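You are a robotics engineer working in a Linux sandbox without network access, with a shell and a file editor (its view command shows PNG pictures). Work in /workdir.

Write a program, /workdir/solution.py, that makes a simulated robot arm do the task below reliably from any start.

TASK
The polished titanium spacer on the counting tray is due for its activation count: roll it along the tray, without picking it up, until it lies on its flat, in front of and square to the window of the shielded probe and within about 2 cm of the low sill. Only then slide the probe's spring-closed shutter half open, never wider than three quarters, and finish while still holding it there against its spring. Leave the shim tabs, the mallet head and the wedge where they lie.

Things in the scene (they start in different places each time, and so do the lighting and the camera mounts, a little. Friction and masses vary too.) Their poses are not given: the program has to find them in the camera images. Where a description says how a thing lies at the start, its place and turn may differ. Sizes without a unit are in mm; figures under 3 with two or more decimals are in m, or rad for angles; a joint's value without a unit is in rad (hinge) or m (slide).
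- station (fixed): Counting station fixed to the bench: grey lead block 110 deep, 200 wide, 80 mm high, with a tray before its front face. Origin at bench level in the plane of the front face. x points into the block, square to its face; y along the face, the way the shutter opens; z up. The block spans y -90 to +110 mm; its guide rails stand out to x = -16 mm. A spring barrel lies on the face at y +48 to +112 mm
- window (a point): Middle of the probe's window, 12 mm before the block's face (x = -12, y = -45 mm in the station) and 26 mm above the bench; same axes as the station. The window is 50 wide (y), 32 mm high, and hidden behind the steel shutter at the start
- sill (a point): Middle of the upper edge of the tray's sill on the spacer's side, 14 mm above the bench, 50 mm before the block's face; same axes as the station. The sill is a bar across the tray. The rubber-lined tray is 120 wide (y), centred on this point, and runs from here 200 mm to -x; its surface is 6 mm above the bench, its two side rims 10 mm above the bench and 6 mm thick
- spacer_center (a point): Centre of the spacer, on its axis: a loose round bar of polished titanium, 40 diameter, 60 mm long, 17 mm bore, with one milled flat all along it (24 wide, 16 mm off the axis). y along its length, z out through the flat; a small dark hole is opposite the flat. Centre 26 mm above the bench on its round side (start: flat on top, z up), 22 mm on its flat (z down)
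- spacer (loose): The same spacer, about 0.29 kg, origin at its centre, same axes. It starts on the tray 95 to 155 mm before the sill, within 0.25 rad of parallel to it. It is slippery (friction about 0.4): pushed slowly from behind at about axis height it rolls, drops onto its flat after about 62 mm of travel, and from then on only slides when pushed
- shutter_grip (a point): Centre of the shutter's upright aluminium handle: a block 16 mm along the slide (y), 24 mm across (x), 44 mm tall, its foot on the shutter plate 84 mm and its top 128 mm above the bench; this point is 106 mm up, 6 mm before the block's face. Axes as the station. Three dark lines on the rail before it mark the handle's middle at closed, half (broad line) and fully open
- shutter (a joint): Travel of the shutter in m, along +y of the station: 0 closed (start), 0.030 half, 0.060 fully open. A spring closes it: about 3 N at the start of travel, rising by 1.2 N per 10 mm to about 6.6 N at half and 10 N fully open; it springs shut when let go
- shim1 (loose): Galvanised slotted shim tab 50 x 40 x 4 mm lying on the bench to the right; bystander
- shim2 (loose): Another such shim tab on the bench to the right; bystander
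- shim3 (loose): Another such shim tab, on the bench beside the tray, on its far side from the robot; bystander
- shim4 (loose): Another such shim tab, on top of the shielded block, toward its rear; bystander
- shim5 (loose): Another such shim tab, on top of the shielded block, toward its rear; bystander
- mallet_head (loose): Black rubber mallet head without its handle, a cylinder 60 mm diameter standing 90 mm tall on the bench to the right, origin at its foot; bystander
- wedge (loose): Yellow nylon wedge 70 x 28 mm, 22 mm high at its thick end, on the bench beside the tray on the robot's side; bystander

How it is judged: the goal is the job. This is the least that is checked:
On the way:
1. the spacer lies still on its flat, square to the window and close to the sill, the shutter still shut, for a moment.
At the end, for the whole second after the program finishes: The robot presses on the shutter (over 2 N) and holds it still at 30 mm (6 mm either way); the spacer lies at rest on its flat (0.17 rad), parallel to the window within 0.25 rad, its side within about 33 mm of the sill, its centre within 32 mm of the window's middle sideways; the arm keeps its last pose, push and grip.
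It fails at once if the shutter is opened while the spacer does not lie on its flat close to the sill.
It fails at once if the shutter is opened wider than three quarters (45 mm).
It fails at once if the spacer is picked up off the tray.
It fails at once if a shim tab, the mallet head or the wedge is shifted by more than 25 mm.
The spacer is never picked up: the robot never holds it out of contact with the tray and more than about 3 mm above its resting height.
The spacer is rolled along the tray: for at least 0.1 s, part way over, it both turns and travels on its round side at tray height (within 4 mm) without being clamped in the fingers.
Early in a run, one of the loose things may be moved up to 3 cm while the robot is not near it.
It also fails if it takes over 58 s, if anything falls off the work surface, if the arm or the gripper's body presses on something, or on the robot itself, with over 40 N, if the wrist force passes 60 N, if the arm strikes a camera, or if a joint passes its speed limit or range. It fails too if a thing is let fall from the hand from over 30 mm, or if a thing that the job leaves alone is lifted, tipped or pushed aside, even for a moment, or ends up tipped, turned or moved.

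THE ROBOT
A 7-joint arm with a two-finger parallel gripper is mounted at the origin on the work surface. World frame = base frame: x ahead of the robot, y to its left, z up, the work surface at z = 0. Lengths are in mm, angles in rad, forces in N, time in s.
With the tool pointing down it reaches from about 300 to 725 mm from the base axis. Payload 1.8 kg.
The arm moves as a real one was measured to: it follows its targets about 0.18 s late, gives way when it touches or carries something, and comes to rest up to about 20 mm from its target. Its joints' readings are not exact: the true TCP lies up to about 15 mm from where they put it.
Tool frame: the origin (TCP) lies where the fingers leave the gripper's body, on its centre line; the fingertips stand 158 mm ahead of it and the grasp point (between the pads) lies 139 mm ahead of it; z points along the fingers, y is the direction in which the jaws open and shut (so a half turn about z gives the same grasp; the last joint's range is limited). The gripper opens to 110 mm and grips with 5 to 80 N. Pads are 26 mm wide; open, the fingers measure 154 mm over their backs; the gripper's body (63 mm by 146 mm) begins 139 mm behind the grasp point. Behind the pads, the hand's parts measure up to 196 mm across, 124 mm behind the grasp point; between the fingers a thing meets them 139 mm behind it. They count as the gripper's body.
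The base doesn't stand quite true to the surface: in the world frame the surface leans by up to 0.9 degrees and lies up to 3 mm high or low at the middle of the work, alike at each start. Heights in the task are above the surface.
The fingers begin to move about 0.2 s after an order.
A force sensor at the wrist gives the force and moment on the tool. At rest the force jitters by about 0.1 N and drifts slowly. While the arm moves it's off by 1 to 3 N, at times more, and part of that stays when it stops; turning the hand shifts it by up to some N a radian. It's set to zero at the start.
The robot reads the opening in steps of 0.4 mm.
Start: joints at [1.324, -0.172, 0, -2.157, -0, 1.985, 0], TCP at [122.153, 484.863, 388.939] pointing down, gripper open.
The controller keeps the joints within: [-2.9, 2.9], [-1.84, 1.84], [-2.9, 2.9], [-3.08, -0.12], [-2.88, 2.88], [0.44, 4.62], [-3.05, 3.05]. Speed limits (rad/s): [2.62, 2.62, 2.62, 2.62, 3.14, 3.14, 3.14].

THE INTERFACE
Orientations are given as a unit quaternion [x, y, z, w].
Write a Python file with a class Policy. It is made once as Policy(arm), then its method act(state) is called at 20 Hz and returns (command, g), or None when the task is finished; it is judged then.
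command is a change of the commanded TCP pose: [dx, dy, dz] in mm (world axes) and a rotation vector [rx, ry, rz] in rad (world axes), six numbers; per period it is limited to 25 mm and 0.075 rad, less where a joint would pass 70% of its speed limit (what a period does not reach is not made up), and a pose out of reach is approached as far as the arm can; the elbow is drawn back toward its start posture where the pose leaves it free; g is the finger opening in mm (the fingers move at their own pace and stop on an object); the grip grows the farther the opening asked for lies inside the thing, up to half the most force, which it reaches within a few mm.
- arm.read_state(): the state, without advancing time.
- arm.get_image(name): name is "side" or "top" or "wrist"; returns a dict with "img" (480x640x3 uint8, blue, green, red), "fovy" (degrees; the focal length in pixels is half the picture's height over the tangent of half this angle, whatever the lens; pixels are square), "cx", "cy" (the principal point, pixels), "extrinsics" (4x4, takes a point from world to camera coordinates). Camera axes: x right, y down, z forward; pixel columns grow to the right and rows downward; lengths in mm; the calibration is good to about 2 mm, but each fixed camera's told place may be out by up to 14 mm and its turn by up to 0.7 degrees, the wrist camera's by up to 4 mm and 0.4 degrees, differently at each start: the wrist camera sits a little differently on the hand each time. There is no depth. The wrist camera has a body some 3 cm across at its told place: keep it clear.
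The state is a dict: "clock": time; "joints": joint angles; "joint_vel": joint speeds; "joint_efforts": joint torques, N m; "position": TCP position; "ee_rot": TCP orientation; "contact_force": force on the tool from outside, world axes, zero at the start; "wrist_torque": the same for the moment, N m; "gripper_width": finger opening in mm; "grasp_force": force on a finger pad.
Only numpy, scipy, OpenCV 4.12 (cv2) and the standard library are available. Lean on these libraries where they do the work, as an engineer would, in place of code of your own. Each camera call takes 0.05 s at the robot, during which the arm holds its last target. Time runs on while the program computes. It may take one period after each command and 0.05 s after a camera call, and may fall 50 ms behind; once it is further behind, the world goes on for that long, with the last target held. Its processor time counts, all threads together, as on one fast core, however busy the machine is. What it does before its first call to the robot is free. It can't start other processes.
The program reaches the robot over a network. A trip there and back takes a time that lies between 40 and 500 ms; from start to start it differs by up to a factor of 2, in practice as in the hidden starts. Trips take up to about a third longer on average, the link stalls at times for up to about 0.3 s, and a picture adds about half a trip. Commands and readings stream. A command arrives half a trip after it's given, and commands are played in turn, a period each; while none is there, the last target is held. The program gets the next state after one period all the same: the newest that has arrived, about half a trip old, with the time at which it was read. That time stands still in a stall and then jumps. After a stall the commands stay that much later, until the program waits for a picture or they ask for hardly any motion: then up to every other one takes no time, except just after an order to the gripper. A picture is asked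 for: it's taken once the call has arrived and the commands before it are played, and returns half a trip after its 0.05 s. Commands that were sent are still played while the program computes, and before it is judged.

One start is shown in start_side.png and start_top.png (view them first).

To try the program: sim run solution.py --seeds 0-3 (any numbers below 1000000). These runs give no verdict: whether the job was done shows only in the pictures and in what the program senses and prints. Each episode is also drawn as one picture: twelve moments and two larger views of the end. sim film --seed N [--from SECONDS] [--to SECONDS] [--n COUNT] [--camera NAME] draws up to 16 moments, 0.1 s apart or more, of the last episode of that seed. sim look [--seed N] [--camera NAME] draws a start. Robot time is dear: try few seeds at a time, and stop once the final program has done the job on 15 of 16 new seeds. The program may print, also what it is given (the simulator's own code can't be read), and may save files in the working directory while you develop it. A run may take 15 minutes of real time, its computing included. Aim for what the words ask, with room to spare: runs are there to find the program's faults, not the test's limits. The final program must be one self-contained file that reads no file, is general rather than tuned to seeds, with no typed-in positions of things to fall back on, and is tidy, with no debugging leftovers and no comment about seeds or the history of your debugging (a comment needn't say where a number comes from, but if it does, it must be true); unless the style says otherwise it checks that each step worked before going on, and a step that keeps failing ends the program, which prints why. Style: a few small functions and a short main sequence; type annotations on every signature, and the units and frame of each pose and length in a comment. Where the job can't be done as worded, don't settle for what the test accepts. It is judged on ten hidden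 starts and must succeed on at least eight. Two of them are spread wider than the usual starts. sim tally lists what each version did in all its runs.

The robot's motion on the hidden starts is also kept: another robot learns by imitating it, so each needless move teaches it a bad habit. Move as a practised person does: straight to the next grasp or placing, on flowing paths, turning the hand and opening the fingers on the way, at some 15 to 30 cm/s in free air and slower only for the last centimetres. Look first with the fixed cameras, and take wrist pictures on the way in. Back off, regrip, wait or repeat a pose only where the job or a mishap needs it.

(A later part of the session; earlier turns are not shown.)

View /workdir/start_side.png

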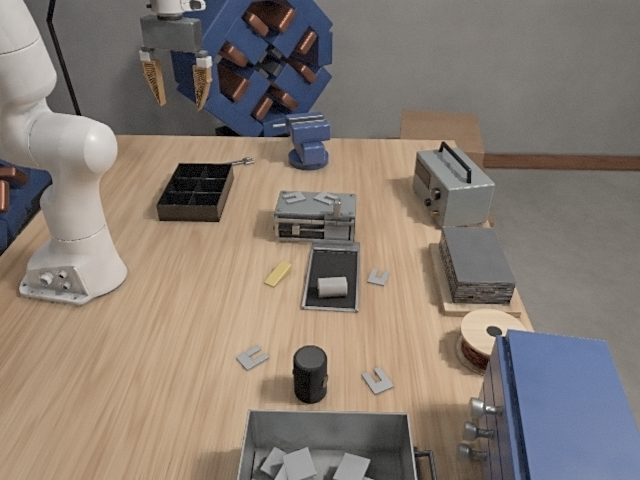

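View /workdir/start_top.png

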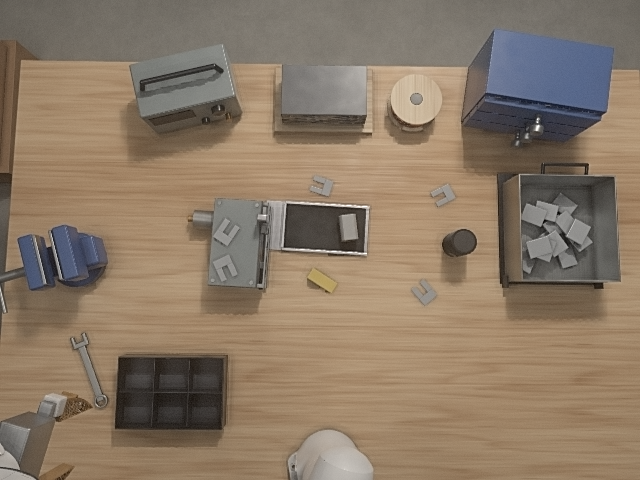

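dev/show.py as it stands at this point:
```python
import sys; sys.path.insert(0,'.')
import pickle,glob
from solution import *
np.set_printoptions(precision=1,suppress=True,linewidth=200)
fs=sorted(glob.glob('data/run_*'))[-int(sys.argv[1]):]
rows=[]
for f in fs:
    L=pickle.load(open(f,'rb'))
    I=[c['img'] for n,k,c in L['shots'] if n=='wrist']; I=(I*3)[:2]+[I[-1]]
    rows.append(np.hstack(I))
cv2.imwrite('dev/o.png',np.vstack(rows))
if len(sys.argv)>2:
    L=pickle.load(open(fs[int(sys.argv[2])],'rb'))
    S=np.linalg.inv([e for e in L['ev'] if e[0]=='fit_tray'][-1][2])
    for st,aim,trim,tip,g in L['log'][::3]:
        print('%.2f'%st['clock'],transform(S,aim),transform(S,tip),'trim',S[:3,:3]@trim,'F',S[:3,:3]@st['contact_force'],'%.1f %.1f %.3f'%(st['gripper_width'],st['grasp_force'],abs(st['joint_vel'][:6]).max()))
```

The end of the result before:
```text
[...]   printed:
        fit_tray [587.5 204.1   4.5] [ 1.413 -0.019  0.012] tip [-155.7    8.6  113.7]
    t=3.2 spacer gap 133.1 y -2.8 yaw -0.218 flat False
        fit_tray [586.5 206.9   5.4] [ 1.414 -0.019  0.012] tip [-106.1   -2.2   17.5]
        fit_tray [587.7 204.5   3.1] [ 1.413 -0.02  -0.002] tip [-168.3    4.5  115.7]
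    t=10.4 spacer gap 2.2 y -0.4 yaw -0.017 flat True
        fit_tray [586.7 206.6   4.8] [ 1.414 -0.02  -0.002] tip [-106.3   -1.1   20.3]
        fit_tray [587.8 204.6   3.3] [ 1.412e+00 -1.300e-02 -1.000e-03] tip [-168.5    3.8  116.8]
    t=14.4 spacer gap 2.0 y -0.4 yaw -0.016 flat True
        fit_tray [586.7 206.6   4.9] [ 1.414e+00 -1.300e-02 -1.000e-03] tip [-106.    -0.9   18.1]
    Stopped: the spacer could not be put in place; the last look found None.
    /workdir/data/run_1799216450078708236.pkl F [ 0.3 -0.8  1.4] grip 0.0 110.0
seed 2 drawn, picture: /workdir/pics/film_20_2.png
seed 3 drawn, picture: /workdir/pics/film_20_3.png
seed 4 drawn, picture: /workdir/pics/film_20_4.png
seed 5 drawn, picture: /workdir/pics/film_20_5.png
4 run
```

```bash
cd /workdir; python3 dev/show.py 4 1 | sed -n '20,200p'
```

View /workdir/dev/o.png

```text
3.15 [-145.4  -45.5  124.2] [-115.2   -3.4  149.6] trim [10.2 -3.5 -0.2] F [-0.8 -1.5  1. ] 110.0 0.0 0.592
3.30 [-150.6  -47.5  116.9] [-134.   -28.7  135.6] trim [10.3 -5.  -0.3] F [-1.8 -1.6  0.4] 110.0 0.0 0.422
3.45 [-150.9  -47.5  116.4] [-144.6  -41.1  121.4] trim [10.3 -6.1  0.2] F [-0.2 -0.4 -0.3] 110.0 0.0 0.258
3.60 [-150.9  -47.5  116.4] [-147.4  -44.4  112.6] trim [ 9.6 -7.   1. ] F [-0.6 -0.4 -0.3] 110.0 0.0 0.176
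3.88 [-156.   -47.1  114. ] [-142.8  -47.5  113.5] trim [ 7.9 -7.2  1.9] F [0.1 0.1 0.4] 110.0 0.0 0.068
4.03 [-171.   -45.8  106.4] [-143.3  -48.4  113.8] trim [ 5.9 -7.   2.5] F [ 0.1 -0.5 -0. ] 110.0 0.0 0.116
4.18 [-193.1  -43.9   93.3] [-148.2  -49.4  112.9] trim [ 4.7 -6.6  3.2] F [0.5 1.3 0.6] 64.6 0.0 0.201
4.33 [-212.1  -42.2   76.7] [-163.6  -52.1  108. ] trim [ 4.5 -5.6  3.9] F [ 1.  -1.1  0.3] 33.6 0.0 0.275
4.48 [-217.7  -41.7   55.7] [-188.3  -52.2   95.4] trim [ 4.9 -3.8  4.4] F [-0.1  0.7  1. ] 32.1 0.0 0.311
4.63 [-217.7  -41.7   38.4] [-210.1  -48.6   79.2] trim [ 4.8 -2.1  4.3] F [-1.7 -0.   1.1] 32.1 0.0 0.323
4.78 [-217.4  -41.7   26.1] [-217.5  -43.9   61.1] trim [ 5.  -1.3  4.9] F [-0.9 -0.2 -0.2] 32.1 0.0 0.302
4.93 [-212.9  -41.7   19.7] [-214.6  -40.3   43.4] trim [ 4.6 -1.4  5. ] F [-0.3  0.7 -0.7] 32.1 0.0 0.226
5.08 [-206.2  -42.    19.2] [-211.5  -38.7   30.2] trim [ 3.3 -2.   5. ] F [-0.2 -0.2 -1.3] 32.1 0.0 0.138
5.23 [-199.5  -42.8   19.2] [-208.2  -38.3   23.5] trim [ 2.7 -2.8  4.1] F [-0.4 -0.1 -0.6] 32.1 0.0 0.119
5.38 [-192.9  -43.9   19.2] [-203.   -37.8   22.1] trim [ 2.5 -3.8  3.3] F [-0.1  0.3 -0.6] 32.1 0.0 0.110
5.53 [-186.2  -45.2   19.2] [-197.3  -37.4   21.9] trim [ 2.5 -5.   2.6] F [-0.5  0.7 -0.1] 32.1 0.0 0.115
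5.68 [-179.6  -46.5   19.2] [-189.8  -38.    22.4] trim [ 2.3 -6.6  1.9] F [-1.4  0.1  0.8] 32.1 0.8 0.095
5.83 [-173.   -47.8   19.2] [-182.4  -40.5   22.8] trim [ 2.  -7.9  1.1] F [-0.5  0.2  0.8] 32.1 0.4 0.102
5.98 [-166.4  -49.2   19.2] [-175.9  -43.6   22.2] trim [ 1.7 -8.8  0.3] F [-0.7  0.1  0.4] 32.1 0.4 0.096
6.13 [-159.7  -50.1   19.2] [-169.9  -46.9   20.9] trim [ 1.4 -9.3 -0.2] F [-1.   0.2  0.3] 32.1 0.3 0.093
6.28 [-153.   -50.8   19.2] [-163.8  -49.8   19.7] trim [ 1.3 -9.4 -0.5] F [-1.1 -0.1 -0. ] 32.1 0.2 0.086
6.43 [-146.2  -51.1   19.2] [-157.4  -52.    18.8] trim [ 1.2 -9.1 -0.4] F [-0.5 -0.2 -0. ] 32.1 0.1 0.077
6.58 [-139.5  -51.1   19.2] [-150.3  -53.4   18.3] trim [ 1.2 -8.6 -0.2] F [-0.5 -0.5 -0.4] 32.1 0.0 0.076
6.73 [-132.7  -50.8   19.2] [-142.8  -53.8   18.1] trim [ 1.1 -7.9  0. ] F [ 0.2 -0.8 -0.6] 32.1 0.0 0.075
6.88 [-126.   -50.3   19.2] [-138.   -54.2   18. ] trim [ 1.1 -7.3  0.3] F [-1.7 -1.1  0.5] 32.1 0.8 0.065
7.03 [-119.3  -49.4   19.2] [-134.4  -54.8   18.2] trim [ 1.1 -6.4  0.6] F [-1.8 -0.8 -0.2] 32.1 0.7 0.054
7.18 [-112.7  -48.3   19.2] [-128.6  -54.4   18.5] trim [ 1.1 -5.5  0.8] F [-2.5 -0.7  0.4] 32.1 1.2 0.067
7.33 [-106.1  -46.9   19.3] [-123.3  -53.1   18.6] trim [ 0.9 -4.6  0.9] F [-2.5 -0.4 -0.2] 32.1 1.1 0.064
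7.48 [-103.6  -46.4   19.3] [-117.4  -51.5   18.7] trim [ 0.9 -4.   1.1] F [-2.7 -0.8  0. ] 32.1 1.1 0.067
7.63 [-103.6  -46.4   19.3] [-111.6  -49.7   18.7] trim [ 1.1 -3.5  1.2] F [-2.4 -0.9  0.1] 32.1 1.1 0.055
7.78 [-104.3  -46.4   19.3] [-108.3  -48.6   18.6] trim [ 1.8 -3.   1.4] F [-2.2 -0.5 -0.2] 32.1 1.1 0.014
8.18 [-113.6  -46.4   20. ] [-108.4  -48.6   18.6] trim [ 2.9 -2.5  1.5] F [-2.4 -1.  -0.1] 32.1 1.0 0.002
8.32 [-127.1  -46.4   29.8] [-108.5  -48.6   18.6] trim [ 3.  -2.   1.7] F [-1.6  0.  -0.4] 39.7 0.9 0.005
8.47 [-124.7  -46.3   52. ] [-111.5  -49.7   18.6] trim [ 3.2 -1.3  1.9] F [ 0.  -0.7  0.1] 45.7 0.0 0.071
8.62 [-115.7  -45.9   76.8] [-118.7  -52.8   23. ] trim [3.4 0.  1.8] F [-1.1 -0.4 -1.8] 46.1 0.0 0.137
8.78 [-96.4 -45.5  94.7] [-119.7  -52.4   40.8] trim [2.1 1.5 1.6] F [-1.8 -0.4 -1.3] 46.1 0.0 0.355
8.93 [-69.8 -45.4  98. ] [-108.9  -50.5   68.6] trim [0.  2.8 1.9] F [-0.6  0.2 -0. ] 46.1 0.0 0.365
9.07 [-44.7 -45.4  98. ] [-90.3 -47.8  92. ] trim [-0.9  3.5  3.2] F [-1.5 -0.   1.3] 46.1 0.0 0.198
9.22 [-25.2 -45.4  98. ] [-65.3 -43.3 100.7] trim [0.  3.5 3. ] F [-0.1 -0.9 -1.1] 46.1 0.0 0.188
9.38 [-11.7 -45.4  98. ] [-40.8 -37.8 102. ] trim [0.3 2.  2.1] F [0.1 0.1 0.7] 46.1 0.0 0.192
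9.53 [ -6.  -45.4  98. ] [-20.9 -36.5 100.7] trim [0.6 0.1 1.3] F [-0.4  0.2 -0.7] 46.1 0.0 0.226
9.68 [ -6.  -45.4  98. ] [ -8.2 -38.5  98.6] trim [ 0.6 -1.7  1. ] F [ 0.5 -0.2  0.1] 46.1 0.0 0.197
9.82 [ -6.  -45.4  98. ] [ -3.2 -42.   96.7] trim [ 0.2 -2.8  1.2] F [-0.1 -0.2 -0.4] 46.1 0.0 0.112
9.97 [ -6.  -45.4  98. ] [ -2.1 -44.4  95.8] trim [-0.7 -3.2  1.7] F [-0.6 -0.4 -0.1] 46.1 0.0 0.054
10.12 [ -6.  -44.7  98. ] [ -1.7 -45.1  96. ] trim [-1.4 -2.6  2. ] F [ 0.5 -0.8 -2.3] 14.0 40.5 0.011
10.28 [ -6.  -38.4  98. ] [ -1.7 -45.2  96. ] trim [-1.4 -0.8  2. ] F [ 0.1  0.4 -1.1] 14.0 40.0 0.002
10.43 [ -6.  -31.7  98. ] [ -1.7 -45.2  96. ] trim [-1.4  1.   2. ] F [ 0.1  0.4 -1. ] 14.0 40.0 0.002
10.57 [ -6.  -24.9  98. ] [ -1.7 -45.   95.9] trim [-1.4  3.1  2. ] F [-0.5 -1.   0.4] 14.0 40.0 0.006
10.72 [ -6.  -18.2  98. ] [ -1.7 -43.9  95.9] trim [-1.4  6.3  2. ] F [ 0.8 -4.3 -0.9] 14.0 40.0 0.050
10.88 [ -6.  -15.4  98. ] [ -1.6 -39.3  95.9] trim [-1.4  9.9  2. ] F [-0.1 -4.5 -0.7] 14.0 40.0 0.173
11.03 [ -6.  -15.4  98. ] [ -1.6 -32.1  96. ] trim [-1.4 11.7  2. ] F [ 0.  -5.3 -1.2] 14.0 40.0 0.211
11.18 [ -6.  -15.4  98. ] [ -1.5 -26.   96. ] trim [-1.4 13.4  2. ] F [ 1.  -5.6 -2.2] 14.0 40.0 0.119
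11.32 [ -6.  -15.4  98. ] [ -1.5 -23.3  96. ] trim [-1.4 15.1  2. ] F [ 0.8 -5.8 -1.8] 14.0 40.0 0.049
11.47 [ -6.  -15.4  98. ] [ -1.5 -22.1  96. ] trim [-1.4 16.8  2. ] F [ 0.9 -6.2 -1.6] 14.0 40.0 0.035
11.62 [ -6.  -15.4  98. ] [ -1.5 -20.9  96. ] trim [-1.4 18.2  2. ] F [ 1.2 -6.6 -2. ] 14.0 40.0 0.035
11.78 [ -6.  -15.4  98. ] [ -1.4 -19.6  96. ] trim [-1.4 19.3  2. ] F [ 1.1 -6.8 -1.5] 14.0 40.0 0.036
11.93 [ -6.  -15.4  98. ] [ -1.4 -18.4  96. ] trim [-1.4 20.2  2. ] F [ 1.1 -6.9 -1.6] 14.0 40.0 0.030
12.07 [ -6.  -15.4  98. ] [ -1.4 -17.4  96.1] trim [-1.4 20.7  2. ] F [ 1.2 -7.1 -1.9] 14.0 40.0 0.024
12.22 [ -6.  -15.4  98. ] [ -1.4 -16.2  96.1] trim [-1.4 21.   2. ] F [ 1.1 -7.3 -2. ] 14.0 40.0 0.016
```

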